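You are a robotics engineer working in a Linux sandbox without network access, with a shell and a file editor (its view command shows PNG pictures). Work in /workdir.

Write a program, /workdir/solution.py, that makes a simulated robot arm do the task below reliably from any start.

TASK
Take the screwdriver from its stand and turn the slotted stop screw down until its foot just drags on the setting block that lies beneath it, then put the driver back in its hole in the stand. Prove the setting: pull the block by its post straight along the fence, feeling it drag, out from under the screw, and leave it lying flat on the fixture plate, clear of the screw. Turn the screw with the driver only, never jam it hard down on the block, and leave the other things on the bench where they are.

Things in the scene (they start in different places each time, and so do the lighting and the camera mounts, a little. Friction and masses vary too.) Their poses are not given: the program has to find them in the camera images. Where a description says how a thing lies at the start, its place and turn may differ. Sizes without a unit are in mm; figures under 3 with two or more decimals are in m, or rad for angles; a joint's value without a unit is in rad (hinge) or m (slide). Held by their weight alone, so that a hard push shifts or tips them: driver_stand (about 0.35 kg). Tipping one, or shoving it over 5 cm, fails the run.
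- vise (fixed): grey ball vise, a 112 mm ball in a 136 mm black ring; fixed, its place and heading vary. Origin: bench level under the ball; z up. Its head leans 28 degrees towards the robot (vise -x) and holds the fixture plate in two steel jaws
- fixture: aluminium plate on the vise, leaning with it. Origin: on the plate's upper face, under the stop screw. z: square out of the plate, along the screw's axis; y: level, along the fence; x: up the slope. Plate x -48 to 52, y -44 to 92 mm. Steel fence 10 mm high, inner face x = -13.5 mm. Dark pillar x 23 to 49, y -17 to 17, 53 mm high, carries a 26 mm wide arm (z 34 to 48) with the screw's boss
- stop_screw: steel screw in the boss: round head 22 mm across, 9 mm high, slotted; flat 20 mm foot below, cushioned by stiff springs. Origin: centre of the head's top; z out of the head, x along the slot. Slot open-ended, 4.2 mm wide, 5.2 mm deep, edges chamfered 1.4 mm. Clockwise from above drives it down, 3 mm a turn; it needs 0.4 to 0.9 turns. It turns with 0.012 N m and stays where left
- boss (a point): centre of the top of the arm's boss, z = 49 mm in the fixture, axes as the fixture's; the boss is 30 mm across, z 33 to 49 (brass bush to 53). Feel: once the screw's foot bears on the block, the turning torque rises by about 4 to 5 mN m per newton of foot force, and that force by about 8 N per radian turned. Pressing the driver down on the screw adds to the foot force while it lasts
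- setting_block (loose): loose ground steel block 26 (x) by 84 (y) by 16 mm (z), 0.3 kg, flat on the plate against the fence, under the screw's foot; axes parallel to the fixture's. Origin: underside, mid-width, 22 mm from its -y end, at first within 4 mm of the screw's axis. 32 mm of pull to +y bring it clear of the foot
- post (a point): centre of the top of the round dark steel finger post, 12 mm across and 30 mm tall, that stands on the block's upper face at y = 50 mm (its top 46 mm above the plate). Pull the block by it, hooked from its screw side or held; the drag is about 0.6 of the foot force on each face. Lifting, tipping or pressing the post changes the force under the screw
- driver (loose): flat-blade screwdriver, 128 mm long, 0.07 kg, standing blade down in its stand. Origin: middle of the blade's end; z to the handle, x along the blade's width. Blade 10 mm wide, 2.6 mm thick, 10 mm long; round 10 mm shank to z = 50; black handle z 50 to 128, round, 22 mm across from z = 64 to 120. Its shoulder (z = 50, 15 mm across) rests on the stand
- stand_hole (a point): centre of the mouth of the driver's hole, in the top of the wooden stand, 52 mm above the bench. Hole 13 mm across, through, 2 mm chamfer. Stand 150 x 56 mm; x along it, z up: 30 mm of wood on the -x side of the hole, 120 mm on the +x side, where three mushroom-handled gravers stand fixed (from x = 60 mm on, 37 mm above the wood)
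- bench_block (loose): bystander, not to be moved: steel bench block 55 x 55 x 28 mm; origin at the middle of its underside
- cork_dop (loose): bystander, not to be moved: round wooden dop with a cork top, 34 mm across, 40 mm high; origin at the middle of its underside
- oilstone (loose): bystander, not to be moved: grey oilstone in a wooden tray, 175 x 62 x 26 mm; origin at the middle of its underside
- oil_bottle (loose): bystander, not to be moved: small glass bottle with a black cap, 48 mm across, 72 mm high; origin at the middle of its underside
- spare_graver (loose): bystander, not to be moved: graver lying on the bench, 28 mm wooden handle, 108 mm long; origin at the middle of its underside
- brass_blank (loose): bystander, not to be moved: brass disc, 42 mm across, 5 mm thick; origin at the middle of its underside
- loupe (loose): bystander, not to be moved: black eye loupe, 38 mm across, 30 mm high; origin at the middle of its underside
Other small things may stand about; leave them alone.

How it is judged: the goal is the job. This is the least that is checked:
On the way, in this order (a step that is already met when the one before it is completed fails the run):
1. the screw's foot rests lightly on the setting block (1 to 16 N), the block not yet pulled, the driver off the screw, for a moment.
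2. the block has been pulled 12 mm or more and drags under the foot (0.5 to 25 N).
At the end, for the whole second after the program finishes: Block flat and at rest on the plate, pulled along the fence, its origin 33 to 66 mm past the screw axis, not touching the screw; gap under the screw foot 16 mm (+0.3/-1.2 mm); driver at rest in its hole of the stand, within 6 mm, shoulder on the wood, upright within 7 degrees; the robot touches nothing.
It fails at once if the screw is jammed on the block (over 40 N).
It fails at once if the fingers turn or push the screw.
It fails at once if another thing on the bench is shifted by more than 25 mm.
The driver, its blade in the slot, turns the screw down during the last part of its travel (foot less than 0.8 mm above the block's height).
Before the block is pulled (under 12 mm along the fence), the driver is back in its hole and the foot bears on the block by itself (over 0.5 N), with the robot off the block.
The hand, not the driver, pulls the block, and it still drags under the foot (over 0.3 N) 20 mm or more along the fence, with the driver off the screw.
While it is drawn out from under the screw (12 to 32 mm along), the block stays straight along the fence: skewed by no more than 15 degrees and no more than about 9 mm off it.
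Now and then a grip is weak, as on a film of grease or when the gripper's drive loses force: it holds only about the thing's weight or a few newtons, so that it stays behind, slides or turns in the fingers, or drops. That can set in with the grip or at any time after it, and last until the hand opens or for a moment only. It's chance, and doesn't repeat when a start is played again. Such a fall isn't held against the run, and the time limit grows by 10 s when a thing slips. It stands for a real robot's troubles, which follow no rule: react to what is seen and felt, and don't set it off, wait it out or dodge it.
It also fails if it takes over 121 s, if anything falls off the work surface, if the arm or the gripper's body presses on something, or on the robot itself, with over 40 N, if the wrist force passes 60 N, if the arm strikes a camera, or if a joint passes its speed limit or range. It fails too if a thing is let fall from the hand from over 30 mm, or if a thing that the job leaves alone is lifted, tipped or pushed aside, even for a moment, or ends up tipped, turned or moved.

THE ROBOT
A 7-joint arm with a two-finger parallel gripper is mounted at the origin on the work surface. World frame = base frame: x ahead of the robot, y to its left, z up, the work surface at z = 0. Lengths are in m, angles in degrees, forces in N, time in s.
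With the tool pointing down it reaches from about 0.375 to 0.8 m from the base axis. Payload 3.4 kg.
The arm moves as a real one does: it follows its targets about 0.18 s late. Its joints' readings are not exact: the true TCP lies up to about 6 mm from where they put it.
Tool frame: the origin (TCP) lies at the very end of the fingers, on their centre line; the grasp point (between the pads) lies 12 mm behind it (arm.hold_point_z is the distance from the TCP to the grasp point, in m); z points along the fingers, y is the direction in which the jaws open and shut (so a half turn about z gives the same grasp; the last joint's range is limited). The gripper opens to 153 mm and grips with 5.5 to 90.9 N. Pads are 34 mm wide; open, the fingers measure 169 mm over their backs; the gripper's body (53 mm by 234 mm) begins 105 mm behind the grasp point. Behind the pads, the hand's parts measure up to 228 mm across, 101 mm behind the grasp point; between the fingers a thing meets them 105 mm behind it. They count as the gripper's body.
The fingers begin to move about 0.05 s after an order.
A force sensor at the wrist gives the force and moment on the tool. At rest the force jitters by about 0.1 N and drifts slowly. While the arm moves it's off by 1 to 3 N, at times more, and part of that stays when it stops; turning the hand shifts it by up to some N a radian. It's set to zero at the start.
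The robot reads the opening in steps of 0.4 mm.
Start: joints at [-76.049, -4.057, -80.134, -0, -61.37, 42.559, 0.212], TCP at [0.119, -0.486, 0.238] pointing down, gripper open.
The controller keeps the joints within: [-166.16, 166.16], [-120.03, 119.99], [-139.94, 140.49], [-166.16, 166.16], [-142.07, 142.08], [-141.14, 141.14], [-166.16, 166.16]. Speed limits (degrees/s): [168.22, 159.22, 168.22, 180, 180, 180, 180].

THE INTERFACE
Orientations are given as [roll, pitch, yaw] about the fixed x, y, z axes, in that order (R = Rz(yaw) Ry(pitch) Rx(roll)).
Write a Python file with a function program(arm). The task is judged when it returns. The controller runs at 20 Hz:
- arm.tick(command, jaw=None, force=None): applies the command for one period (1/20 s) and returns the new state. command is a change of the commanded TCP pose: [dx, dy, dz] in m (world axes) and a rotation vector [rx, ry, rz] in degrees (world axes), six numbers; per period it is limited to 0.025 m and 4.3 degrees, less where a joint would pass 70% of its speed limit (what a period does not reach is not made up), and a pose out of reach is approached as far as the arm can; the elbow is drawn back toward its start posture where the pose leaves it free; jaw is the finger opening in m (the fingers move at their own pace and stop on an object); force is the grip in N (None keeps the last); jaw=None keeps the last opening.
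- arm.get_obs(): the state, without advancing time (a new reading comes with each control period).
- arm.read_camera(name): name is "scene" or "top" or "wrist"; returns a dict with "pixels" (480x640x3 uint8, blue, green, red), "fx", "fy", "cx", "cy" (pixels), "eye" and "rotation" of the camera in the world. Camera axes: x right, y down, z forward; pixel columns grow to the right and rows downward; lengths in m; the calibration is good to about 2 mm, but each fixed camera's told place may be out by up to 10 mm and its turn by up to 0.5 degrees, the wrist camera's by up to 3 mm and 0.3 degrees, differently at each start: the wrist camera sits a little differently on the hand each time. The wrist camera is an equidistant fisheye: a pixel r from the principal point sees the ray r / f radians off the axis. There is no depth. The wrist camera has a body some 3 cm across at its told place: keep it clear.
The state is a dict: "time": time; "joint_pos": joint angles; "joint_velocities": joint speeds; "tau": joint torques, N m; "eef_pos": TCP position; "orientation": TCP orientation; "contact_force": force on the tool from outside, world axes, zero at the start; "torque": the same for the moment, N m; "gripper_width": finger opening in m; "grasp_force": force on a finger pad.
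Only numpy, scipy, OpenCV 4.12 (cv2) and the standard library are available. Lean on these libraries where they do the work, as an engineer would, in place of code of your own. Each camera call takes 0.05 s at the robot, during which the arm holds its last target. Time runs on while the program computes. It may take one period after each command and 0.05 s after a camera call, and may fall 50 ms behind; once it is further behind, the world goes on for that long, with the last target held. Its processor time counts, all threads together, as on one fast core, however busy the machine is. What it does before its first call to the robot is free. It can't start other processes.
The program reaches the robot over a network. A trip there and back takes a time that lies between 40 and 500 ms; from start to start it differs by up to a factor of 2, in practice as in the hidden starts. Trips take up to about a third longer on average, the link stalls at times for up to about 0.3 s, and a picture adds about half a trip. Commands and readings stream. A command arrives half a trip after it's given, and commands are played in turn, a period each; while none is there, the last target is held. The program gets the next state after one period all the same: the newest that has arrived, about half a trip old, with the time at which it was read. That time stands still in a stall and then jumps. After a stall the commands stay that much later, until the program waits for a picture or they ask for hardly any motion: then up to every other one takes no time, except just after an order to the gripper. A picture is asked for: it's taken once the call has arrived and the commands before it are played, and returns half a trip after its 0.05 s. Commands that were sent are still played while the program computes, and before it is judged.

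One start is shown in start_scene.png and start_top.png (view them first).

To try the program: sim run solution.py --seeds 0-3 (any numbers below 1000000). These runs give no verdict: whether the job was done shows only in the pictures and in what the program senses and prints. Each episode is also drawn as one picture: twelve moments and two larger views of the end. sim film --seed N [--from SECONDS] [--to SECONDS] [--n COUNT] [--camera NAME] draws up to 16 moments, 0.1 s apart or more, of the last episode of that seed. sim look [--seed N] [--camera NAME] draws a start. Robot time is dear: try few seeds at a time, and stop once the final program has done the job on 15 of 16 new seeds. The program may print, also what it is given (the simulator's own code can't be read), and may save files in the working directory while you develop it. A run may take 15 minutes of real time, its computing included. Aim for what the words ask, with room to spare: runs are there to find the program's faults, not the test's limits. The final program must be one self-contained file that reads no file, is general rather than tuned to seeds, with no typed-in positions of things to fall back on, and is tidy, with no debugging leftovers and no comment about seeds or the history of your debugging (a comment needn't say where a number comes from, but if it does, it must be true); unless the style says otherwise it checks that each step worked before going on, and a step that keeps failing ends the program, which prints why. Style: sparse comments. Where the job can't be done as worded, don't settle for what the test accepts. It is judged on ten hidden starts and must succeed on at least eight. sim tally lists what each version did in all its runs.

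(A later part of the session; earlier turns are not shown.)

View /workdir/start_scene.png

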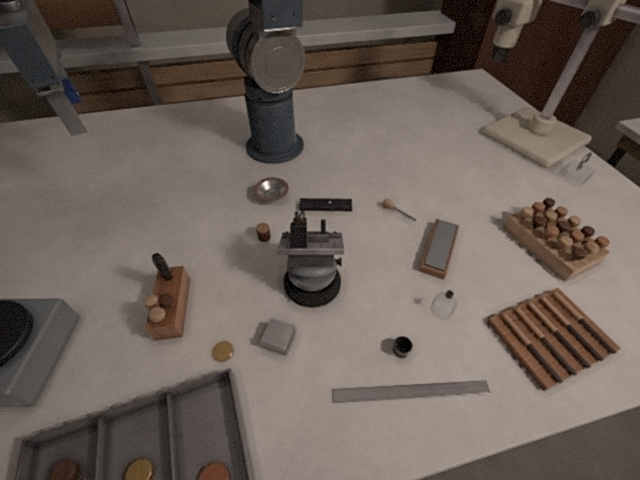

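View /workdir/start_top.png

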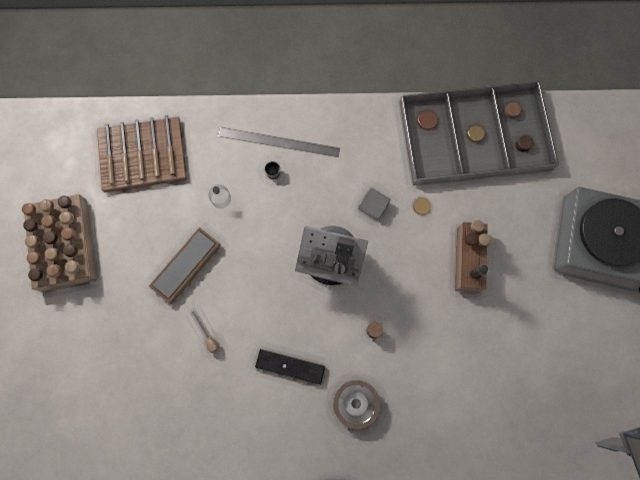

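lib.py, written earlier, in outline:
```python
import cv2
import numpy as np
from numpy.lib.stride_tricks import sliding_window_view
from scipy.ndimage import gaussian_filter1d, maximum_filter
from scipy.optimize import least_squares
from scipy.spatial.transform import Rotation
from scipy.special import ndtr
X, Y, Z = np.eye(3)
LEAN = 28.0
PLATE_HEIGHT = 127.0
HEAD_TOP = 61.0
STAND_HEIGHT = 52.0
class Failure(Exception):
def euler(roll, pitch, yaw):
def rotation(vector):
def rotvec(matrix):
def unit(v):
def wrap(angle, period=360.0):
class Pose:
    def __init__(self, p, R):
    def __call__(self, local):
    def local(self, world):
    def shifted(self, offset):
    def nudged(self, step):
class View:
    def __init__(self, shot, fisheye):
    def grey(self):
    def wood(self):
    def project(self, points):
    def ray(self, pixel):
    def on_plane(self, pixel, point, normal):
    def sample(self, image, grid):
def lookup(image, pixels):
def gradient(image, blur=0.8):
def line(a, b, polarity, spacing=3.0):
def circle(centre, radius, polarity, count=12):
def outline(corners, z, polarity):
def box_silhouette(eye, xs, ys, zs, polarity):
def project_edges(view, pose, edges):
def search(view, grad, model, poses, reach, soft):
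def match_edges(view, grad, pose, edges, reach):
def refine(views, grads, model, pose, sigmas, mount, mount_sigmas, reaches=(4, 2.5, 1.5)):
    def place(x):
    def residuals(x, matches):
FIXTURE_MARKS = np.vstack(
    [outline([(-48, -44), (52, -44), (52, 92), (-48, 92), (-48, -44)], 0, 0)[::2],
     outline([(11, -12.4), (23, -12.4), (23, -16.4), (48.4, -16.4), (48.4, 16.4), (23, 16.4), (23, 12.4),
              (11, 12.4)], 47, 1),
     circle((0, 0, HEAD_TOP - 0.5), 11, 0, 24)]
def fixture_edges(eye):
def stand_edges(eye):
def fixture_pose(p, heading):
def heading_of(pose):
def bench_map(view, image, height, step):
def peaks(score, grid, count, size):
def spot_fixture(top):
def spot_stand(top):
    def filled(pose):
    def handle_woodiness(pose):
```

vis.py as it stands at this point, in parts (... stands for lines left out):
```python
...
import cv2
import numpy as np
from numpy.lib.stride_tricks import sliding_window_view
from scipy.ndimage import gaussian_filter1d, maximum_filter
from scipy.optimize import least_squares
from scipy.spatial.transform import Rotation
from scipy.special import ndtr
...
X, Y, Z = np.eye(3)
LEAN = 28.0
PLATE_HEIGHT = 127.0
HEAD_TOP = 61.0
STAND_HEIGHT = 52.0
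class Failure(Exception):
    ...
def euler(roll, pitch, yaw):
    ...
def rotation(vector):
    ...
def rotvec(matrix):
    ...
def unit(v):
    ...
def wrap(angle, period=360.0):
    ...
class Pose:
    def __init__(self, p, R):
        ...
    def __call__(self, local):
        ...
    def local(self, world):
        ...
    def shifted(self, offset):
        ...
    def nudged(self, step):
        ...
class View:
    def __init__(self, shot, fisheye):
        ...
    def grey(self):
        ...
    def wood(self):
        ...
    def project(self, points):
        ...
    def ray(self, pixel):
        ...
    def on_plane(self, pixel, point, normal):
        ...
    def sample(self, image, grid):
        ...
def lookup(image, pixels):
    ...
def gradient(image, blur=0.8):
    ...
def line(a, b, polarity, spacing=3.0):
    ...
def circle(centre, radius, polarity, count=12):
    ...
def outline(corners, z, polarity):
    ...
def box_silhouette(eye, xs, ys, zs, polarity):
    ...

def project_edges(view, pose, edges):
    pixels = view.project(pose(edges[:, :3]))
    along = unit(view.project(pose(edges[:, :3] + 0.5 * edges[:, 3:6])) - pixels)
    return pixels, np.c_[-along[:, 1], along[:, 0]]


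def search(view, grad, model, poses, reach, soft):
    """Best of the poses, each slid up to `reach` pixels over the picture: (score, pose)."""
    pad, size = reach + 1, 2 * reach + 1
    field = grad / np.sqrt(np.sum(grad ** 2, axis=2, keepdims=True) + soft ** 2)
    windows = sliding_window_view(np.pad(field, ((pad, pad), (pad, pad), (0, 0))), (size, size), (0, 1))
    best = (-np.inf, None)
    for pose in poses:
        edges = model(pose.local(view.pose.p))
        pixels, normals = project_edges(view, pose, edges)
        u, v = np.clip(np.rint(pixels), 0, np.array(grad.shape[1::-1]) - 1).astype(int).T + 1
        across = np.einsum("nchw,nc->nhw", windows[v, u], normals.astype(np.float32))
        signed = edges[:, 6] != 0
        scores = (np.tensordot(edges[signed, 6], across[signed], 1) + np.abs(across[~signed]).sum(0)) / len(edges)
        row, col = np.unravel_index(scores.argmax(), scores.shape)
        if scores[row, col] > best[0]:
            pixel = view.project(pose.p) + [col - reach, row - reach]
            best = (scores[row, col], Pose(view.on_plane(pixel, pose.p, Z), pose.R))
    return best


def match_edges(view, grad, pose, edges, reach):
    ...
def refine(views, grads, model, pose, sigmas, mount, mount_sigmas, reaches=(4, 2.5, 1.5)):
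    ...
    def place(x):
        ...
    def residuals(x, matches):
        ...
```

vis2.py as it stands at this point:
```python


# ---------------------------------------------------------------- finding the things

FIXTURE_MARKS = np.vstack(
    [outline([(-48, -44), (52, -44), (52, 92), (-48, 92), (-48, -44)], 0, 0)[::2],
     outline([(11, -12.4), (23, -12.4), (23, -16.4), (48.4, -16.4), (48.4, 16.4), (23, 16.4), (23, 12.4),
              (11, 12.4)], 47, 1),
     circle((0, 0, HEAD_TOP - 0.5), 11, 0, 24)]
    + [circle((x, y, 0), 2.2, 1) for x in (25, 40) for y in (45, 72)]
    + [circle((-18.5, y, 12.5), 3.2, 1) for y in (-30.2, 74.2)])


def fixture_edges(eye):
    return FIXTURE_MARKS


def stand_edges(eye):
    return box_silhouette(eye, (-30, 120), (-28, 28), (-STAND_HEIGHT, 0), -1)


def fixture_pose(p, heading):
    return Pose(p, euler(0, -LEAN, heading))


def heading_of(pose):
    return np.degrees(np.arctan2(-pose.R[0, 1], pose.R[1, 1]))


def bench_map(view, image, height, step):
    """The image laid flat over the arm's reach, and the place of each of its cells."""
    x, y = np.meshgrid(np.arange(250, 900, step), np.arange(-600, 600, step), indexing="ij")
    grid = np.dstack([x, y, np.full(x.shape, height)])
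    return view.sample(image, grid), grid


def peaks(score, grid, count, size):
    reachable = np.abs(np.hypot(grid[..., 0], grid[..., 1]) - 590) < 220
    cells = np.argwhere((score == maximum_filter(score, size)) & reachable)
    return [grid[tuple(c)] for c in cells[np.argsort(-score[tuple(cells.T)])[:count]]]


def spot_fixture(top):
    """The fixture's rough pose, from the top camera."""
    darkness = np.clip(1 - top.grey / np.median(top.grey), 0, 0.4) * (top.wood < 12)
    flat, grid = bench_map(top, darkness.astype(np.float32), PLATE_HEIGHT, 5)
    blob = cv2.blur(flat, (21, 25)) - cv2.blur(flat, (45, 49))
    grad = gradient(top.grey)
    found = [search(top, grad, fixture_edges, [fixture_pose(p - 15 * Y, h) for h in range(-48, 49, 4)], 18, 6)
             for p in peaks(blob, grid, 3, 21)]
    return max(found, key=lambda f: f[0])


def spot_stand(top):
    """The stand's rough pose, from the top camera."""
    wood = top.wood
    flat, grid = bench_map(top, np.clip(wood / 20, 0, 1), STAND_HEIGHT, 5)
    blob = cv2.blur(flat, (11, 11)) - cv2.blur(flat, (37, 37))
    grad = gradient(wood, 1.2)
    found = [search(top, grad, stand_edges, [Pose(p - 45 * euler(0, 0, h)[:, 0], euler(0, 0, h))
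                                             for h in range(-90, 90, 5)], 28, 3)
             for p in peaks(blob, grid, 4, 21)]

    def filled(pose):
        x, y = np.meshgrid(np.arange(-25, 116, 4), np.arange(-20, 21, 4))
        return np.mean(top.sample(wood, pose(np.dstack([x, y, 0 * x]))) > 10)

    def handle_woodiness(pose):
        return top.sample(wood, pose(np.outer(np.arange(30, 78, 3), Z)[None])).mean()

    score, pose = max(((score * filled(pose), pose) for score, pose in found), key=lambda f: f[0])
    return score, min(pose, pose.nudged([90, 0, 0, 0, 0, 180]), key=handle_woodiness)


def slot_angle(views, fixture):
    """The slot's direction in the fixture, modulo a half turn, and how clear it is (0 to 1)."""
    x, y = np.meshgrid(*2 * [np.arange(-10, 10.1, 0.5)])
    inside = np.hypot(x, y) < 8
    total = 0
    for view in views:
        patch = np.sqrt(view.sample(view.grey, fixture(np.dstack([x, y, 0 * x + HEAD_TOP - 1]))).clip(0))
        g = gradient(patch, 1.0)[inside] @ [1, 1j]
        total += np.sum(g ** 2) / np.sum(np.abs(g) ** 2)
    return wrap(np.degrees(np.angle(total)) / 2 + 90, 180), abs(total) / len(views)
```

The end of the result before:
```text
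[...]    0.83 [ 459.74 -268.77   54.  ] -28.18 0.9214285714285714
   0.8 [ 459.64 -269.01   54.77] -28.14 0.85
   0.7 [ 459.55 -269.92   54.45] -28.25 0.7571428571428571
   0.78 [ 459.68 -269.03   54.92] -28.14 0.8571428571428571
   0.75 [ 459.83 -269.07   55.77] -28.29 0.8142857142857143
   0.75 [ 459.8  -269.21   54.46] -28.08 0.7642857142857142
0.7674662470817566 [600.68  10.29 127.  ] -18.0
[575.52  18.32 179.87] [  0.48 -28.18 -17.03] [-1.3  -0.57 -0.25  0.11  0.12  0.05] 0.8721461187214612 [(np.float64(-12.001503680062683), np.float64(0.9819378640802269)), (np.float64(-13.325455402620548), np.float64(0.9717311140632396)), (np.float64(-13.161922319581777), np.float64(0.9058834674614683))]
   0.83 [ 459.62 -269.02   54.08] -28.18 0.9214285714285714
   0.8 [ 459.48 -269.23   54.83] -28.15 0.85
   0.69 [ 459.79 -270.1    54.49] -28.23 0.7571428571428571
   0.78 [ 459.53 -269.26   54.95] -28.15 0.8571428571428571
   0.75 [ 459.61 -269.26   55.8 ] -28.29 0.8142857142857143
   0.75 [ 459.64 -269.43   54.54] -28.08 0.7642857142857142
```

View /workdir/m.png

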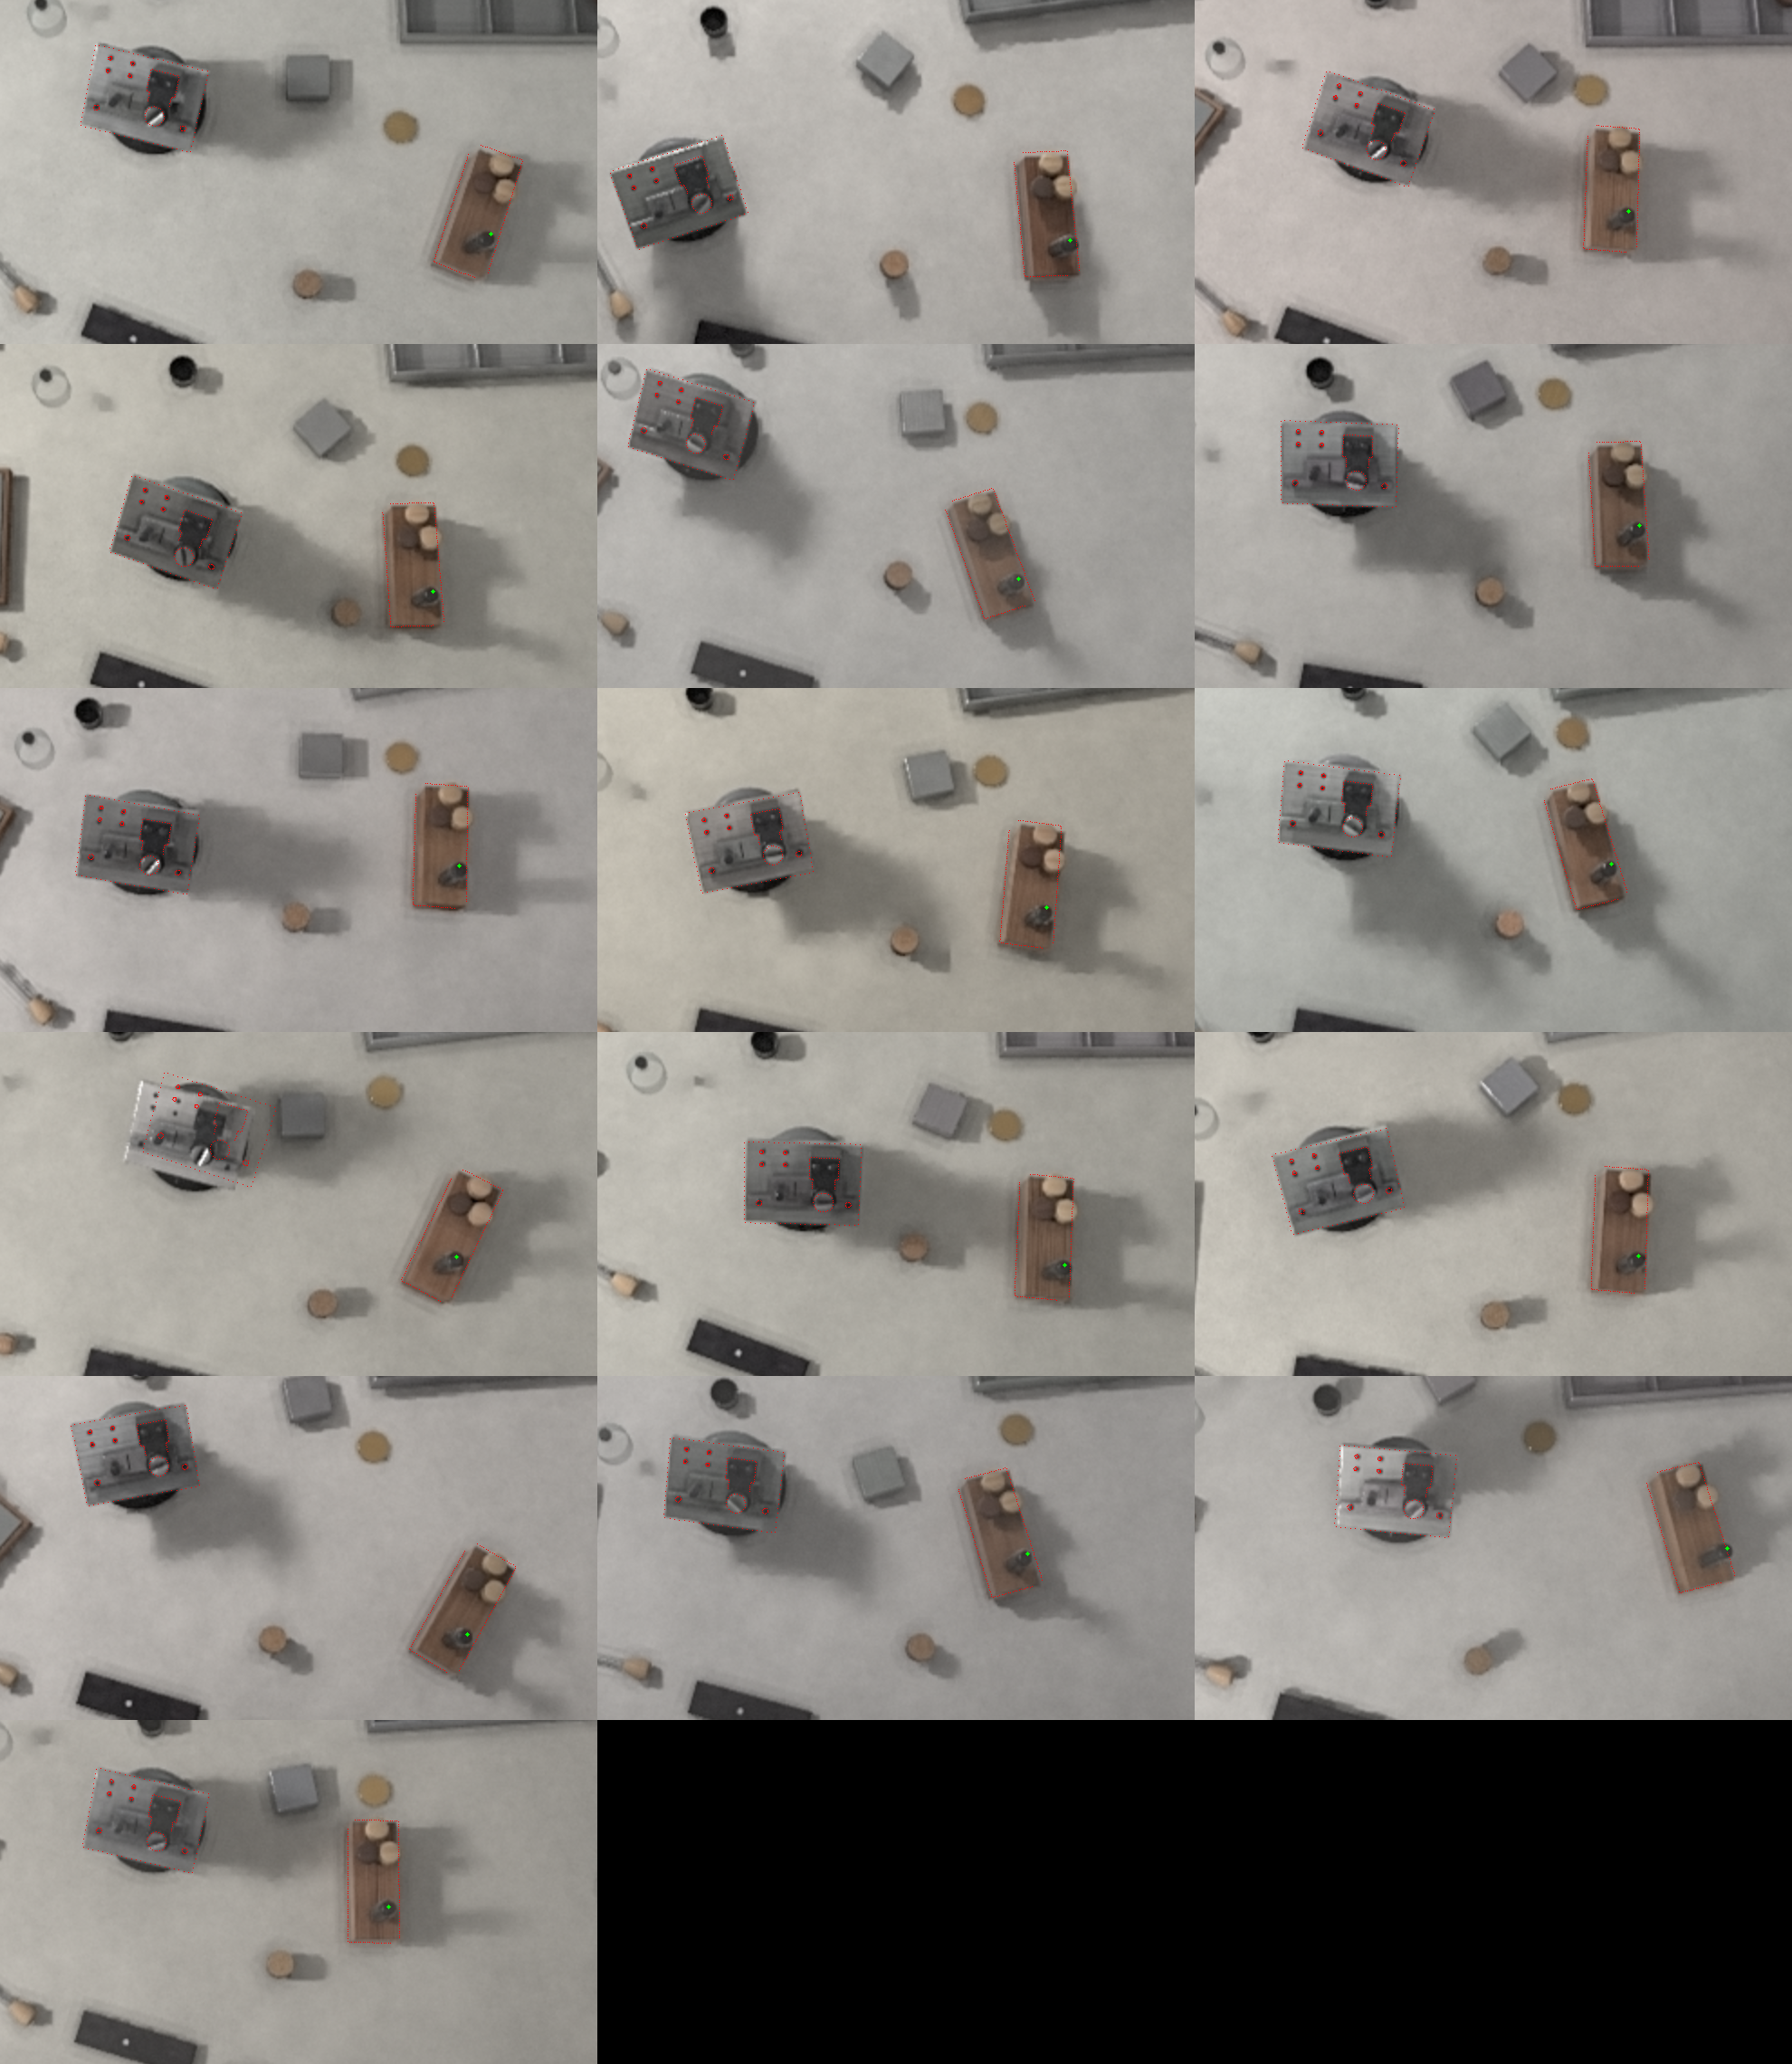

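```bash
cd /workdir; python3 - <<'E'
s=open('vis.py').read()
s=s.replace("def search(view, grad, model, poses, reach, soft):","def search(view, grad, model, poses, reach, soft, normal=Z):").replace("view.on_plane(pixel, pose.p, Z)","view.on_plane(pixel, pose.p, normal)")
open('vis.py','w').write(s)
s=open('vis2.py').read()
s=s.replace("range(-48, 49, 4)], 18, 6)","range(-48, 49, 4)], 30, 6)").replace("range(-90, 90, 5)], 28, 3)","range(-90, 90, 6)], 22, 3)")
s+='''

def plain_backdrop(scene):
    """A ray of the scene camera, a little above its middle, that ends on bare bench."""
    grey = cv2.GaussianBlur(scene.grey, (0, 0), 2)
    clutter = cv2.dilate(np.linalg.norm(gradient(grey), axis=2), np.ones((91, 71))) / (cv2.blur(grey, (71, 91)) + 1)
    v, u = np.mgrid[130:260, 130:500]
    cost = clutter[v, u] + 2e-5 * np.abs(u - 250)
    return scene.ray([u.flat[cost.argmin()], v.flat[cost.argmin()]])


# Side view of the driver: x from the blade's end to the handle, z towards the camera.
DRIVER_MARKS = np.vstack([line((12, -5, 0), (48, -5, 0), 0, 1.5), line((48, 5, 0), (12, 5, 0), 0, 1.5),
                          line((50, 7, 0), (50, -7, 0), 1, 1), line((51, -7.7, 0), (63, -10.7, 0), 1, 1),
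                          line((63, 10.7, 0), (51, 7.7, 0), 1, 1)])


def blade_misfit(view, side, across, angles, offsets):
    """How badly a blade at each angle and sideways offset explains the brightness across it."""
    s = np.arange(-9, 9.1, 0.5)
    y, x = np.meshgrid(s, np.arange(2.5, 8, 0.5))
    profile = view.sample(view.pixels, side(np.dstack([x, y, 0 * x]))).mean(0)
    corners = np.array([5 + 1.3j, 5 - 1.3j, -5 + 1.3j, -5 - 1.3j]) * np.exp(1j * np.radians(across - angles))[:, None]
    half = corners.real.max(1)
    ridge = corners.real[np.arange(len(angles)), corners.imag.argmax(1)]
    blur = 0.85 * np.linalg.norm(side.p - view.pose.p) / view.focal[0]
    left, mid, right = (ndtr((s - offsets[:, None] - edge[:, None, None]) / blur) for edge in (-half, ridge, half))
    basis = np.stack([left - mid, mid - right, np.ones_like(mid), s / 9 + 0 * mid], axis=-1)
    normal = basis.swapaxes(-1, -2) @ basis + 1e-3 * np.eye(4)
    fit = basis @ np.linalg.solve(normal, basis.swapaxes(-1, -2) @ profile)
    return np.sum((fit - profile) ** 2, axis=(-1, -2))


def measure_blade(shots, tip):
    """The blade's end and direction in the hand, from scene pictures at several spins."""
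    angles, offsets = np.arange(-90, 90, 2.0), np.arange(-1, 1.1, 0.25)
    rows, sideways, misfit = [], [], 0
    for view, hand in shots:
        back = -hand.R[:, 2]
        lateral = unit(np.cross(view.pose.p - hand(tip), back))
        nominal = Pose(hand(tip), np.c_[back, lateral, np.cross(back, lateral)])
        grad = gradient(view.grey)
        tilts = [nominal.nudged([0, 0, 0, 0, 0, a]) for a in range(-12, 13, 3)]
        score, side = search(view, grad, lambda eye: DRIVER_MARKS, tilts, 32, 3, nominal.R[:, 2])
        if score < 0.4:
            raise Failure("the scene camera does not see the driver in the hand")
        side = refine([view], [grad], lambda eye: DRIVER_MARKS, side, [3, 3, 0, 0, 0, 4], np.zeros(6), np.zeros(6),
                      (2.5, 1.5))[0]
        u = lateral @ hand.R
        rows.append([u[0], u[1], 1])
        sideways.append(nominal.local(side.p)[1])
        misfit = misfit + blade_misfit(view, side, np.degrees(np.arctan2(u[1], u[0])), angles, offsets)
        print('   side', round(score, 2), nominal.local(side.p), rotvec(nominal.R.T @ side.R)[2].round(2))
    runout = np.linalg.lstsq(np.array(rows), np.array(sideways), rcond=None)[0]
    print('   runout', runout, np.array(rows) @ runout - sideways, misfit.min(1)[::5].round())
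    return tip + [runout[0], runout[1], 0], angles[misfit.min(1).argmin()]
'''
open('vis2.py','w').write(s)
E
cat vis.py vis2.py > lib.py; cat > t.py <<'E'
from lib import *
import pickle,time,glob
np.set_printoptions(precision=2,suppress=True,linewidth=200)
out=[]
for f in sorted(glob.glob('d/s_*')):
    D=pickle.load(open(f,'rb'));v=View(D['top'],False);t=time.process_time()
    a,F=spot_fixture(v);t1=time.process_time();b,S=spot_stand(v);c=View(D['scene'],False);r=plain_backdrop(c);P=c.pose.p+290*r
    print(round(a,2),F.p,heading_of(F).round(),round(b,2),S.p,heading_of(S).round(),round(t1-t,2),round(time.process_time()-t1,2),P,c.project(P))
p2=pickle.load(open('d/p2.pkl','rb'))[1];t=time.process_time()
print(measure_blade([(View(c,False),Pose(o['eef_pos']*1e3,euler(*o['orientation']))) for _,c,o in p2[5:9]],np.array([0,0,74.])),time.process_time()-t)
cv2.imwrite('m.png',np.hstack([cv2.resize(cv2.convertScaleAbs(p2[i][1]['pixels'][235:375,290:350],alpha=1.5),None,fx=5,fy=5,interpolation=2) for i in (1,2,3,4,9,12)]))
E
python3 t.py
```

View /workdir/m.png

```text
0.74 [605.35  93.04 127.  ] -8.0 0.68 [ 491.76 -293.95   52.  ] -18.0 0.42 0.28 [ 786.08 -192.15  485.29] [144. 190.]
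0.78 [510.52 155.63 127.  ] 16.0 0.73 [ 432.5  -267.57   52.  ] -0.0 0.43 0.27 [ 791.32 -200.44  496.78] [130. 175.]
0.76 [570.03  54.2  127.  ] -16.0 0.74 [ 504.38 -233.46   52.  ] -0.0 0.4 0.27 [ 830.12 -181.98  495.5 ] [136. 233.]
0.81 [492.23  47.1  127.  ] -16.0 0.75 [ 447.81 -234.57   52.  ] 6.0 0.38 0.26 [ 803.21 -181.18  497.05] [143. 203.]
0.76 [614.81 157.51 127.  ] -16.0 0.67 [ 452.8  -209.37   52.  ] 18.0 0.39 0.27 [797.58 -48.46 500.51] [330. 145.]
0.75 [587.63  64.38 127.  ] -8.0 0.68 [ 484.45 -248.55   52.  ] -6.0 0.42 0.28 [804.73 -39.77 517.12] [340. 141.]
0.74 [556.06  78.62 127.  ] -16.0 0.76 [ 502.33 -273.89   52.  ] -12.0 0.41 0.29 [ 832.55 -197.26  493.55] [130. 215.]
0.77 [569.58  64.11 127.  ] 8.0 0.73 [ 473.31 -251.86   52.  ] -12.0 0.45 0.3 [798.04 -21.72 506.52] [337. 142.]
0.79 [587.15  71.17 127.  ] -12.0 0.76 [ 503.55 -213.24   52.  ] 6.0 0.46 0.32 [ 805.03 -152.26  504.96] [195. 183.]
0.7 [607.86  12.32 127.  ] -16.0 0.77 [ 467.35 -266.31   52.  ] -30.0 0.47 0.31 [797.47 -33.09 527.93] [339. 143.]
0.75 [537.74  12.94 127.  ] 4.0 0.7 [ 470.19 -274.1    52.  ] -0.0 0.47 0.31 [ 830.45 -206.63  496.51] [130. 212.]
0.79 [566.48  53.82 127.  ] 8.0 0.72 [ 446.06 -258.74   52.  ] -12.0 0.48 0.3 [ 845.68 -207.36  475.93] [130. 229.]
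0.79 [623.57  83.86 127.  ] 12.0 0.7 [ 420.79 -278.74   52.  ] -30.0 0.44 0.29 [812.18 -34.94 511.72] [338. 139.]
0.75 [606.08 105.18 127.  ] -8.0 0.66 [ 527.35 -225.99   52.  ] 12.0 0.43 0.29 [818.58 -27.71 518.54] [344. 153.]
0.75 [600.22  -3.08 127.  ] -4.0 0.73 [ 545.27 -363.48   52.  ] 12.0 0.44 0.31 [799.01 -31.35 525.4 ] [336. 139.]
0.7 [588.02  64.81 127.  ] -12.0 0.73 [ 500. -200.   52.] -0.0 0.49 0.33 [ 824.62 -188.9   483.87] [130. 225.]
   side 0.8 [ 4.24  1.05 -0.  ] 1.85
   side 0.79 [4.48 1.6  0.  ] -1.24
   side 0.82 [4.55 0.45 0.  ] 1.92
   side 0.8 [4.46 0.94 0.  ] 0.67
   runout [-0.06 -0.27  0.98] [ 0.19 -0.47  0.47 -0.19] [22297. 18937. 23494. 41285. 61983. 54800. 46111. 44997. 50286. 52009. 52896. 51251. 47316. 41913. 38184. 34089. 28079. 23347.]
(array([-0.06, -0.27, 74.  ]), np.float64(-78.0)) 0.1921352840000008
```

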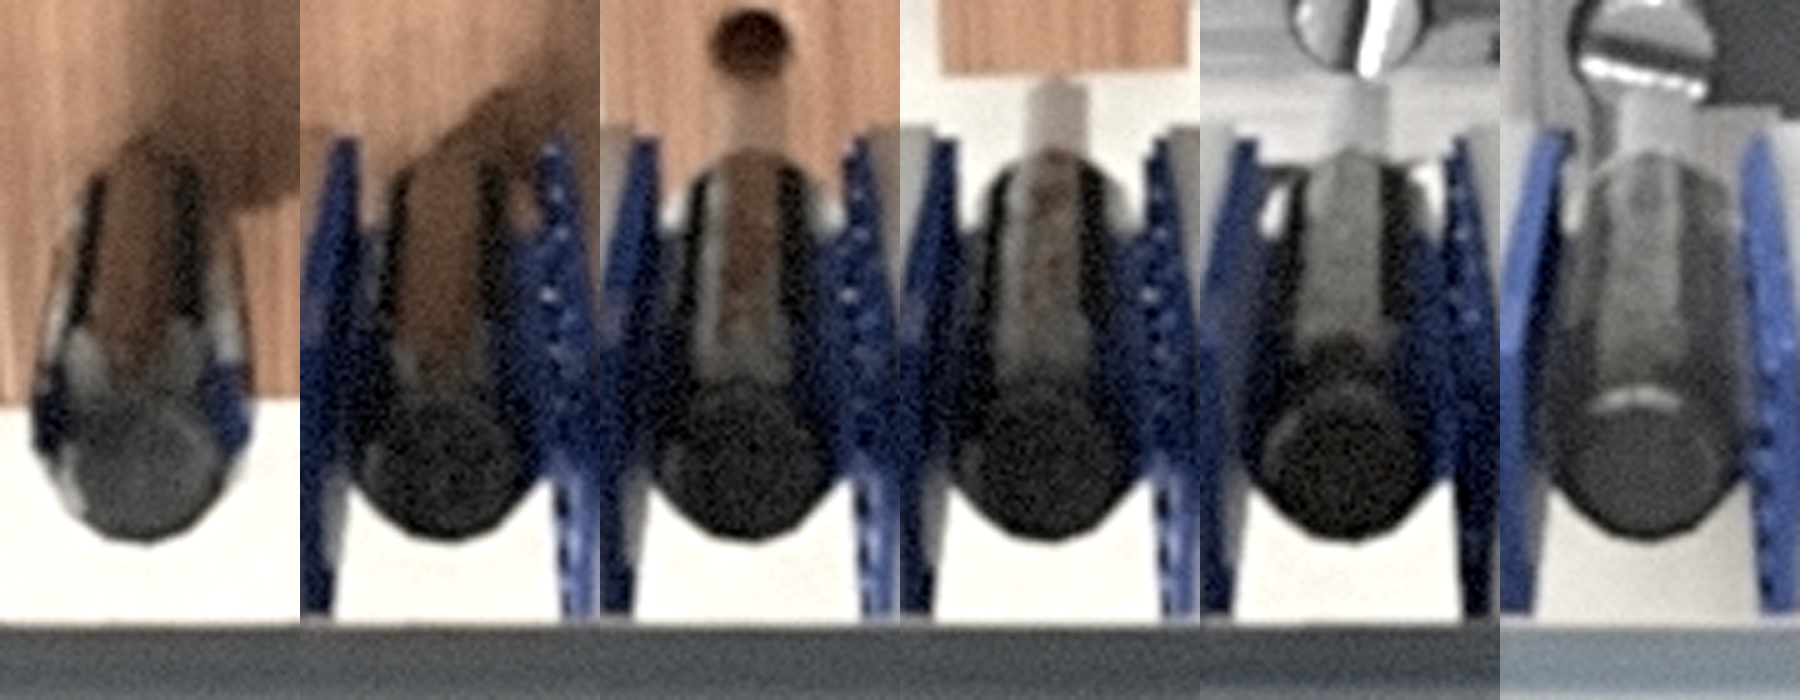

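```bash
cd /workdir; cat > kin.py <<'E'
from lib import *
import pickle,itertools
AX=[Z,Y,Y,Z,Y,Y,Z]
def fk(q,L,sg):
    R=np.eye(3);p=np.zeros(3)
    for i in range(7):
        p=p+R@np.array([L[2*i],0,L[2*i+1]]);R=R@rotation(AX[i]*q[i]*sg[i])
    return p+R@[0,0,L[14]],R
if __name__=='__main__':
    np.set_printoptions(precision=2,suppress=True,linewidth=200)
    log=pickle.load(open('d/p1.pkl','rb'))[0][::12]+pickle.load(open('d/p2.pkl','rb'))[0][::8]
    Q=[o['joint_pos'] for o,_,_ in log];P=[o['eef_pos']*1e3 for o,_,_ in log];R=[euler(*o['orientation']) for o,_,_ in log]
    best=min((sum(np.abs(fk(q,np.zeros(15),(1,)+s)[1]-r).sum() for q,r in zip(Q[::10],R[::10])),s) for s in itertools.product((1,-1),repeat=6));print(best);sg=(1,)+best[1]
    r=least_squares(lambda L:np.r_[np.concatenate([fk(q,L,sg)[0]-p for q,p in zip(Q,P)]),L*1e-4],np.ones(15)*50.);print(r.x,r.fun.std());pickle.dump((r.x,sg),open('d/kin.pkl','wb'))
E
python3 kin.py
```

```text
(np.float64(2.5567689512871056e-14), (1, -1, 1, -1, 1, 1))
[ -2.82 154.13  -0.89 154.13   2.47 303.78  -8.72 221.59  10.91 221.15   0.4  131.04  -3.23 188.93 191.53] 0.36811029380703286
```

```bash
cd /workdir; cat > ctl.py <<'E'


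def handle_end(view, hand):
    """The picture row where the held handle's top end meets the bench behind it, or None."""
    u, v = np.rint(view.project(hand([7.5, 0, GRIP_AT - 128]))).astype(int)
    rows = gaussian_filter1d(view.grey[:, u - 4:u + 5].mean(1), 1.0)
    rise = (rows[2:] - rows[:-2])[v - 45:v + 20]
    if rise.max() < 15:
        return None
    k = rise.argmax()
    return v - 44 + k


# ---------------------------------------------------------------- the arm

PERIOD = 0.05
DOWN = euler(180, 0, 180)


class Robot:
    """The arm's target is a place, a mounting frame and a spin about the fingers' axis (clockwise)."""

    def __init__(self, arm):
        self.arm = arm
        self.state = arm.get_obs()
        self.mount = np.zeros(6)
        self.frame, self.spin = DOWN, rotvec(DOWN.T @ self.hand.R)[2]
        self.p, self.R = self.hand.p, self.hand.R

    @property
    def hand(self):
        return Pose(np.asarray(self.state["eef_pos"]) * 1e3, euler(*self.state["orientation"]))

    @property
    def force(self):
        return np.asarray(self.state["contact_force"])

    @property
    def width(self):
        return self.state["gripper_width"] * 1e3

    def step(self, p=None, frame=None, spin=None, **gripper):
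        p = self.p if p is None else p
        self.frame = self.frame if frame is None else frame
        self.spin = self.spin if spin is None else spin
        R = self.frame @ rotation(self.spin * Z)
        self.state = self.arm.tick(np.r_[(p - self.p) / 1e3, rotvec(R @ self.R.T)], **gripper)
        self.p, self.R = p, R

    def jaw(self, width, force=None):
        self.step(jaw=width / 1e3, force=force)

    def move(self, p=None, frame=None, spin=None, speed=400, arc=0):
        p0, frame0, spin0 = self.p, self.frame, self.spin
        shift = np.zeros(3) if p is None else p - p0
        tilt = np.zeros(3) if frame is None else rotvec(frame0.T @ frame)
        turn = 0 if spin is None else spin - spin0
        length = np.linalg.norm(shift) + arc
        angle = np.hypot(np.linalg.norm(tilt[:2]), tilt[2] + turn)
        cruise = int(max(length / speed, angle / 82) / PERIOD) + 1
        ramp = int(np.clip(max(np.sqrt(length) / 2, np.sqrt(angle) / 2), 2, 9))
        rate = np.convolve(np.ones(cruise), np.ones(ramp))
        for s in np.cumsum(rate) / rate.sum():
            self.step(p0 + s * shift + arc * np.sin(np.pi * s) * Z, frame0 @ rotation(s * tilt), spin0 + s * turn)

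    def settle(self):
        """Wait for the arm to stop, and take the pose it has reached as the target."""
        still = 0
        for tick in range(40):
            before = self.state["time"]
            self.step()
            if self.state["time"] > before:
                still = still + 1 if np.abs(self.state["joint_velocities"]).max() < 0.6 else 0
            if tick >= 6 and still >= 2:
                break
        self.p, self.R = self.hand.p, self.hand.R

    def tare(self):
        forces = []
        for _ in range(3):
            self.step()
            forces.append(self.force)
        return np.mean(forces, axis=0)

    def look(self, camera="wrist", pause=4):
        for _ in range(pause):
            self.step()
        view = View(self.arm.read_camera(camera), camera == "wrist")
        self.state = self.arm.get_obs()
        if camera == "wrist":
            view.pose = view.told.nudged(self.mount)
        return view

    def touch(self, direction, distance, speed, limit):
        """Advance until the force against the motion passes `limit`.

        Returns the hand's pose and the force there, or None if nothing was met."""
        zero, start = self.tare(), self.p
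        for tick in range(int(distance / speed / PERIOD) + 11):
            self.step(start + direction * min((tick + 1) * speed * PERIOD, distance))
            if (zero - self.force) @ direction > limit:
                contact = self.hand, self.force - zero
                self.step(self.p + direction * ((self.hand.p - self.p) @ direction - 0.5))
                return contact
        return None


# ---------------------------------------------------------------- the job

GRIP_AT = 80.0
WRIST_LIMIT = 160.0
PITCH = 3.0 / 360


class Job:
    def __init__(self, arm):
        self.robot = Robot(arm)

    def say(self, *words):
        print(f"{self.robot.state['time']:5.1f} s:", *words)

    def survey(self):
        robot = self.robot
        top = robot.look("top", 0)
        scene = robot.look("scene", 0)
        self.showcase = scene.pose.p + 300 * plain_backdrop(scene)
        score, fixture = spot_fixture(top)
        if score < 0.5:
            raise Failure("the fixture is not to be seen")
        score, self.stand = spot_stand(top)
        if score < 0.4:
            raise Failure("the stand is not to be seen")
        views = []
        for spin in (90, 0, -90):
            robot.move(fixture([0, 0, HEAD_TOP + 65]), fixture.R @ DOWN, spin)
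            views.append(robot.look(pause=6))
            grads = [gradient(view.grey) for view in views]
            if len(views) == 1:
                turns = [fixture_pose(fixture.p, heading_of(fixture) + h) for h in range(-6, 7, 2)]
                score, rough = search(views[0], grads[0], fixture_edges, turns, 32, 6)
                fixture = refine(views, grads, fixture_edges, rough, [8, 8, 8, 0, 0, 3], robot.mount, np.zeros(6),
                                 (6, 3))[0]
        self.fixture, robot.mount, share = refine(views, grads, fixture_edges, fixture, [8, 8, 8, 0.6, 0.6, 3],
                                                  robot.mount, [2, 2, 2, 0.2, 0.2, 0.2], (7, 4, 2.5, 1.5))
        self.slot, clarity = slot_angle(views, self.fixture)
        self.wrist_offset = robot.state["joint_pos"][6] - robot.spin
        self.say('fixture', score, self.fixture.p, Rotation.from_matrix(self.fixture.R).as_euler('xyz', degrees=True), robot.mount, share, 'slot', self.slot, clarity, self.wrist_offset)
        if share < 0.55 or clarity < 0.4:
            raise Failure("the fixture and its screw are not seen clearly")

    def locate_stand(self):
        view = self.robot.look(pause=6)
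        grad = gradient(view.wood, 1.0)
        turns = [self.stand.nudged([0, 0, 0, 0, 0, h]) for h in range(-8, 9, 2)]
        score, rough = search(view, grad, stand_edges, turns, 32, 3)
        self.stand, _, share = refine([view], [grad], stand_edges, rough, [8, 8, 5, 0, 0, 3], self.robot.mount,
                                      np.zeros(6))
        self.say('stand', score, self.stand.p, heading_of(self.stand), share)
        if share < 0.5:
            raise Failure("the stand is not seen clearly")

    def take_driver(self):
        robot = self.robot
        robot.jaw(80)
        robot.move(self.stand([0, 0, 105]), DOWN, -heading_of(self.stand), arc=40)
        self.locate_stand()
        robot.jaw(36)
        robot.move(self.stand([0, 0, 90]), DOWN, -heading_of(self.stand))
        robot.settle()
        robot.move(self.stand([0, 0, GRIP_AT - 50]), speed=120)
        robot.settle()
        robot.jaw(0, 50)
        for _ in range(10):
            robot.step()
        view = robot.look()
        self.tip = robot.hand.local(self.stand([0, 0, -50]))
        self.seat = handle_end(view, robot.hand)
        self.say('grip', robot.width, self.tip, self.seat)
        robot.move(self.stand([0, 0, GRIP_AT + 15]), speed=150)
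        self.say('lift', handle_end(robot.look(), robot.hand), robot.width)

    def measure_driver(self):
        robot = self.robot
        frame = euler(0, -45, np.degrees(np.arctan2(self.showcase[1], self.showcase[0]))) @ DOWN
        shots = []
        for spin in (40, -20, -80, -140):
            robot.move(self.showcase - frame[:, 2] * self.tip[2], frame, spin)
            shots.append((robot.look("scene", 10 if not shots else 5), robot.hand))
        self.tip, self.blade = measure_blade(shots, self.tip * Z)
        self.say('blade', self.tip, self.blade)

    def over_screw(self, height, spin):
        """The hand's place that puts the blade's end on the screw's axis, `height` above the plate."""
        return self.fixture([0, 0, height]) - self.fixture.R @ DOWN @ rotation(spin * Z) @ self.tip

    def turn_screw(self):
        robot, fixture = self.robot, self.fixture
        axis = fixture.R[:, 2]
        turned, base = 0, None
        for stroke in range(3):
            first = -WRIST_LIMIT - self.wrist_offset
            spin = first + (-self.slot - self.blade - first) % 180
            head = HEAD_TOP - turned * PITCH
            robot.move(self.over_screw(head + 30, spin), fixture.R @ DOWN, spin)
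            view = robot.look(pause=6)
            again = refine([view], [gradient(view.grey)], fixture_edges, fixture, [3, 3, 0, 0, 0, 0], robot.mount, np.zeros(6), (3, 1.5))[0]
            self.say('hover', spin, handle_end(view, robot.hand), robot.width, fixture.local(again.p), slot_angle([view], fixture), self.slot)
            robot.move(self.over_screw(head + 6, spin), speed=100)
            robot.settle()
            robot.move(self.over_screw(head + 3, spin))
            contact = robot.touch(-axis, 13, 5, 2.5)
            if contact is None:
                raise Failure("no contact")
            floor = fixture.local(contact[0](self.tip))[2]
            self.say('touch', head - floor, contact[1] @ fixture.R)
            if head - floor < 4:
                raise Failure("not in")
            robot.move(self.over_screw(floor + 1, spin))
            torques, done = [], False
            while robot.spin + self.wrist_offset < WRIST_LIMIT and not done:
                s = robot.spin + 1.75
                robot.step(self.over_screw(floor + 1 - (s - spin) * PITCH, s), spin=s)
                torques.append(robot.state["tau"][6])
                if len(torques) == 60 and base is None:
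                    base = np.median(torques[25:])
                done = base is not None and len(torques) > 25 and np.median(torques[-9:]) > base + 0.025 or turned + s - spin > 420
            turned += robot.spin - spin
            self.slot = wrap(self.slot - (robot.spin - spin), 180)
            self.say('turned', turned, done, base)
            for _ in range(10):
                robot.step()
            robot.move(spin=robot.spin - 6)
            robot.move(self.over_screw(HEAD_TOP + 30, robot.spin), speed=80)
            if done:
                view = robot.look()
                self.say('after', handle_end(view, robot.hand), slot_angle([view], fixture), self.slot)
                return

    def return_driver(self):
        robot = self.robot
        spin = -heading_of(self.stand)
        offset = DOWN @ rotation(spin * Z) @ self.tip
        robot.move(self.stand([0, 0, 30]) - offset, DOWN, spin, arc=70)
        self.say('back', handle_end(robot.look(), robot.hand))
        robot.move(self.stand([0, 0, 8]) - offset, speed=100)
        robot.settle()
        contact = robot.touch(-Z, 14, 12, 3)
        if contact is not None:
            raise Failure("missed hole")
        robot.move(self.stand([0, 0, -45]) - offset, speed=80)
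        robot.settle()
        contact = robot.touch(-Z, 9, 6, 2.5)
        self.say('seated', contact and self.stand.local(contact[0](self.tip)), contact and contact[1])
        robot.jaw(45)
        for _ in range(8):
            robot.step()
        robot.move(self.stand([0, 0, 105]), speed=200)
        robot.look()

    def pull_block(self):
        robot, fixture = self.robot, self.fixture
        robot.jaw(34)
        robot.move(fixture([0, 51, 85]), fixture.R @ DOWN, 0, arc=70)
        robot.look()
        robot.move(fixture([0, 51, 52]), speed=100)
        robot.move(fixture([0, 51, 24]), speed=60)
        robot.settle()
        zero = robot.tare()
        self.say('pull')
        for y in np.arange(51, 107, 0.75):
            robot.step(fixture([0, y, 24]))
            if y % 3 == 0:
                print(fixture.local(robot.hand.p), (robot.force - zero) @ fixture.R)
        robot.move(fixture([0, 102, 24]), speed=30)
        robot.move(fixture([0, 102, 85]), speed=100)
        robot.look()


def program(arm):
    np.set_printoptions(precision=2, suppress=True, linewidth=200)
    job = Job(arm)
    try:
        job.survey()
        job.take_driver()
        job.measure_driver()
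        job.turn_screw()
        job.return_driver()
        job.pull_block()
        job.say("done")
    except Failure as failure:
        job.say("giving up:", failure)
E
cat > rec.py <<'E'


_program = program
def program(arm):
    import pickle
    log, pics = [], []
    class Rec:
        hold_point_z = arm.hold_point_z
        def get_obs(self): return arm.get_obs()
        def tick(self, c, **k):
            o = arm.tick(c, **k); log.append((dict(o), np.array(c), k)); return o
        def read_camera(self, n):
            c = arm.read_camera(n); pics.append((n, c, dict(arm.get_obs()), len(log))); return c
    try:
        _program(Rec())
    finally:
        name = 'd/r_%d.pkl' % (pics[0][1]['eye'][0] * 1e6)
        print(name)
        pickle.dump((log, pics), open(name, 'wb'))
E
cat vis.py vis2.py ctl.py > solution.py; cat solution.py rec.py > dev.py; sim run dev.py --seeds 0-1
```

```text
seed 0: ran (64.35 s, 1.1 s of it while the program computed)
  peaks (forces smoothed over 0.04 s; joint_speed as a share of its limit): {'wrist_N': 22.7, 'joint_speed': 0.57}
  printed:
      7.9 s: fixture 0.8028240027288868 [603.32  10.29 126.12] [  0.52 -28.19 -16.97] [-1.62 -1.15 -0.3   0.03  0.14  0.06] 0.863013698630137 slot -13.234293146211144 0.9210937933370945 33.27221874914489
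     10.4 s: stand 0.8060301946542625 [ 459.64 -269.1    54.64] -28.187980145337743 0.8714285714285714
     13.6 s: grip 21.240000000000002 [ 0.55  0.3  80.14] 337
     14.7 s: lift 337 21.240000000000002
       side 0.93 [ 4.97  1.65 -0.  ] -0.12
       side 0.9 [5.42 0.87 0.  ] 0.08
       side 0.91 [5.5  0.76 0.  ] 0.3
       side 0.92 [5.44 0.97 0.  ] -0.04
       runout [-0.64 -0.02  1.31] [-0.05  0.09 -0.09  0.05] [  5606.  11079.  22717.  40676.  91940. 160222. 217652. 212956. 159371.  98984.  61787.  54526.  57956.  51520.  44920.  35499.  29198.  14331.]
     21.7 s: blade [-0.64 -0.02 80.14] -90.0
     23.9 s: hover -76.76570685378886 337 21.240000000000002 [-0.19  0.04 -0.  ] (np.float64(-13.038806849555272), np.float64(0.9776792637617271)) -13.234293146211144
     27.7 s: touch 7.215544164601681 [-0.15  0.15  7.  ]
     33.7 s: turned 204.75 False 0.1437545922821707
     38.0 s: hover -52.015706853788856 337 21.240000000000002 [-0.09  0.06  0.  ] (np.float64(-20.88722079823117), np.float64(0.9671737929385152)) -37.984293146211144
     41.6 s: touch 7.006622870257701 [-0.07  0.29  5.33]
     43.3 s: turned 260.75 True 0.1437545922821707
     45.1 s: after 337 (np.float64(-75.70099185783789), np.float64(0.9023758725360267)) 86.01570685378886
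     47.0 s: back 337
     52.4 s: seated [  0.16   0.02 -50.01] [-0.4   0.22  5.96]
     57.7 s: pull
    [-0.06 51.16 23.98] [0.12 0.07 0.05]
    [ 0.05 51.2  23.98] [ 0.13 -0.01  0.04]
    [ 0.14 51.59 23.73] [-0.07 -0.07  0.41]
    [ 0.12 54.31 23.66] [0.45 0.15 0.32]
    [ 0.15 57.62 23.84] [-0.17  0.14  0.34]
    [ 0.08 60.44 23.83] [-0.13 -0.07  0.09]
    [ 0.13 63.53 23.86] [-0.1  -0.   -0.16]
    [ 0.05 64.48 23.76] [ 2.1  -7.33  1.39]
    [ 0.05 67.38 23.74] [ 1.83 -6.96  1.3 ]
    [ 0.04 70.38 23.73] [ 1.82 -7.19  1.23]
    [ 0.03 73.37 23.71] [ 2.13 -6.79  0.87]
    [ 0.03 76.38 23.7 ] [ 1.93 -6.93  0.68]
    [ 0.02 79.4  23.68] [ 2.27 -6.58  0.44]
    [ 0.02 82.45 23.67] [ 2.15 -6.38  0.45]
    [ 0.02 85.53 23.66] [ 1.95 -6.57  0.16]
    [ 0.01 88.67 23.65] [ 2.11 -5.99 -0.03]
    [ 0.02 91.98 23.65] [ 1.95 -4.58 -0.3 ]
    [ 0.06 96.87 23.8 ] [ 0.53 -0.71 -0.83]
    [ 0.03 99.71 23.87] [ 0.44 -0.49 -0.46]
     63.0 s: done
    d/r_329977.pkl
seed 1: ran (66.82 s, 1.1 s of it while the program computed)
  peaks (forces smoothed over 0.04 s; joint_speed as a share of its limit): {'wrist_N': 15.86, 'joint_speed': 0.52}
  printed:
      8.0 s: fixture 0.767054043233939 [521.84 144.56 124.67] [  0.07 -28.46  15.24] [ 1.38 -1.56 -0.33 -0.06  0.04  0.01] 0.8356164383561644 slot -59.76767805616072 0.9283300321090611 0.2615956878736938
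     10.4 s: stand 0.6926332756244976 [ 438.19 -284.47   54.2 ] -0.6852177434509936 0.7714285714285715
     13.5 s: grip 21.240000000000002 [ 0.81  0.35 80.51] 338
     14.7 s: lift 337 21.240000000000002
       side 0.94 [-8.3  -2.09 -0.  ] 0.41
       side 0.93 [-8.5  -1.66 -0.  ] 0.67
       side 0.91 [-8.48 -0.64 -0.  ] 0.83
       side 0.93 [-8.15 -0.4   0.  ] 0.82
       runout [ 0.85  0.26 -1.25] [-0.04  0.07 -0.07  0.04] [ 85351. 110420. 142731. 139359. 106359.  78373.  58721.  27506.  20961.  19197.  27200.  47365.  64597.  80373.  90352.  96095.  80363.  74740.]
     21.4 s: blade [ 0.85  0.26 80.51] 0.0
     23.9 s: hover -120.23232194383928 337 21.240000000000002 [-0.07  0.12  0.  ] (np.float64(-60.710032192646935), np.float64(0.9430355799294554)) -59.76767805616072
     27.0 s: touch 5.050120383936452 [-1.64 -0.86  4.95]
     35.1 s: turned 280.0 False 0.13887817422330534
     39.4 s: hover -20.23232194383928 338 21.240000000000002 [-0.21 -0.01  0.  ] (np.float64(54.15909925750367), np.float64(0.7428459851447284)) 20.23232194383928
     42.5 s: touch 4.917692450891629 [-1.82  1.53  7.28]
     45.4 s: turned 376.25 True 0.13887817422330534
     47.2 s: after 337 (np.float64(-44.39004156848813), np.float64(0.8338722956227336)) -76.01767805616072
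     49.3 s: back 338
     54.6 s: seated [  0.07  -0.03 -50.  ] [-0.57  0.19  6.49]
     60.2 s: pull
    [ 0.04 51.1  24.01] [-0.08 -0.14  0.13]
    [ 0.15 51.12 24.01] [-0.13 -0.1   0.06]
    [ 0.21 51.85 23.81] [ 0.06 -0.11  0.05]
    [-0.2  54.79 23.6 ] [-0.23 -0.3   0.08]
    [ 0.06 57.93 23.81] [0.2  0.11 0.06]
    [ 0.02 60.84 23.82] [-0.08  0.14  0.13]
    [ 0.   62.96 23.79] [ 0.75 -4.62 -0.1 ]
    [ 0.01 66.5  23.81] [ 0.88 -4.69 -0.36]
    [ 0.01 69.7  23.82] [ 1.21 -4.96 -0.88]
    [ 0.01 72.63 23.82] [ 1.16 -4.86 -0.92]
    [ 0.01 75.78 23.82] [ 1.02 -4.64 -1.27]
    [ 0.01 78.79 23.82] [ 0.97 -4.54 -1.4 ]
    [ 0.01 81.8  23.82] [ 1.   -4.4  -1.73]
    [ 0.   84.82 23.82] [ 1.01 -4.55 -1.83]
    [ 0.01 87.85 23.82] [ 0.99 -4.07 -1.93]
    [ 0.01 90.9  23.83] [ 1.18 -3.35 -2.1 ]
    [ 0.03 94.36 23.86] [ 0.23 -0.77 -0.65]
    [ 0.01 96.97 23.89] [ 0.26 -0.85 -0.3 ]
    [ 0.02 99.87 23.87] [ 0.54 -0.68 -0.36]
     65.4 s: done
    d/r_306635.pkl
seed 0 drawn, picture: /workdir/pics/film_37_0.png
seed 1 drawn, picture: /workdir/pics/film_37_1.png
2 run
```

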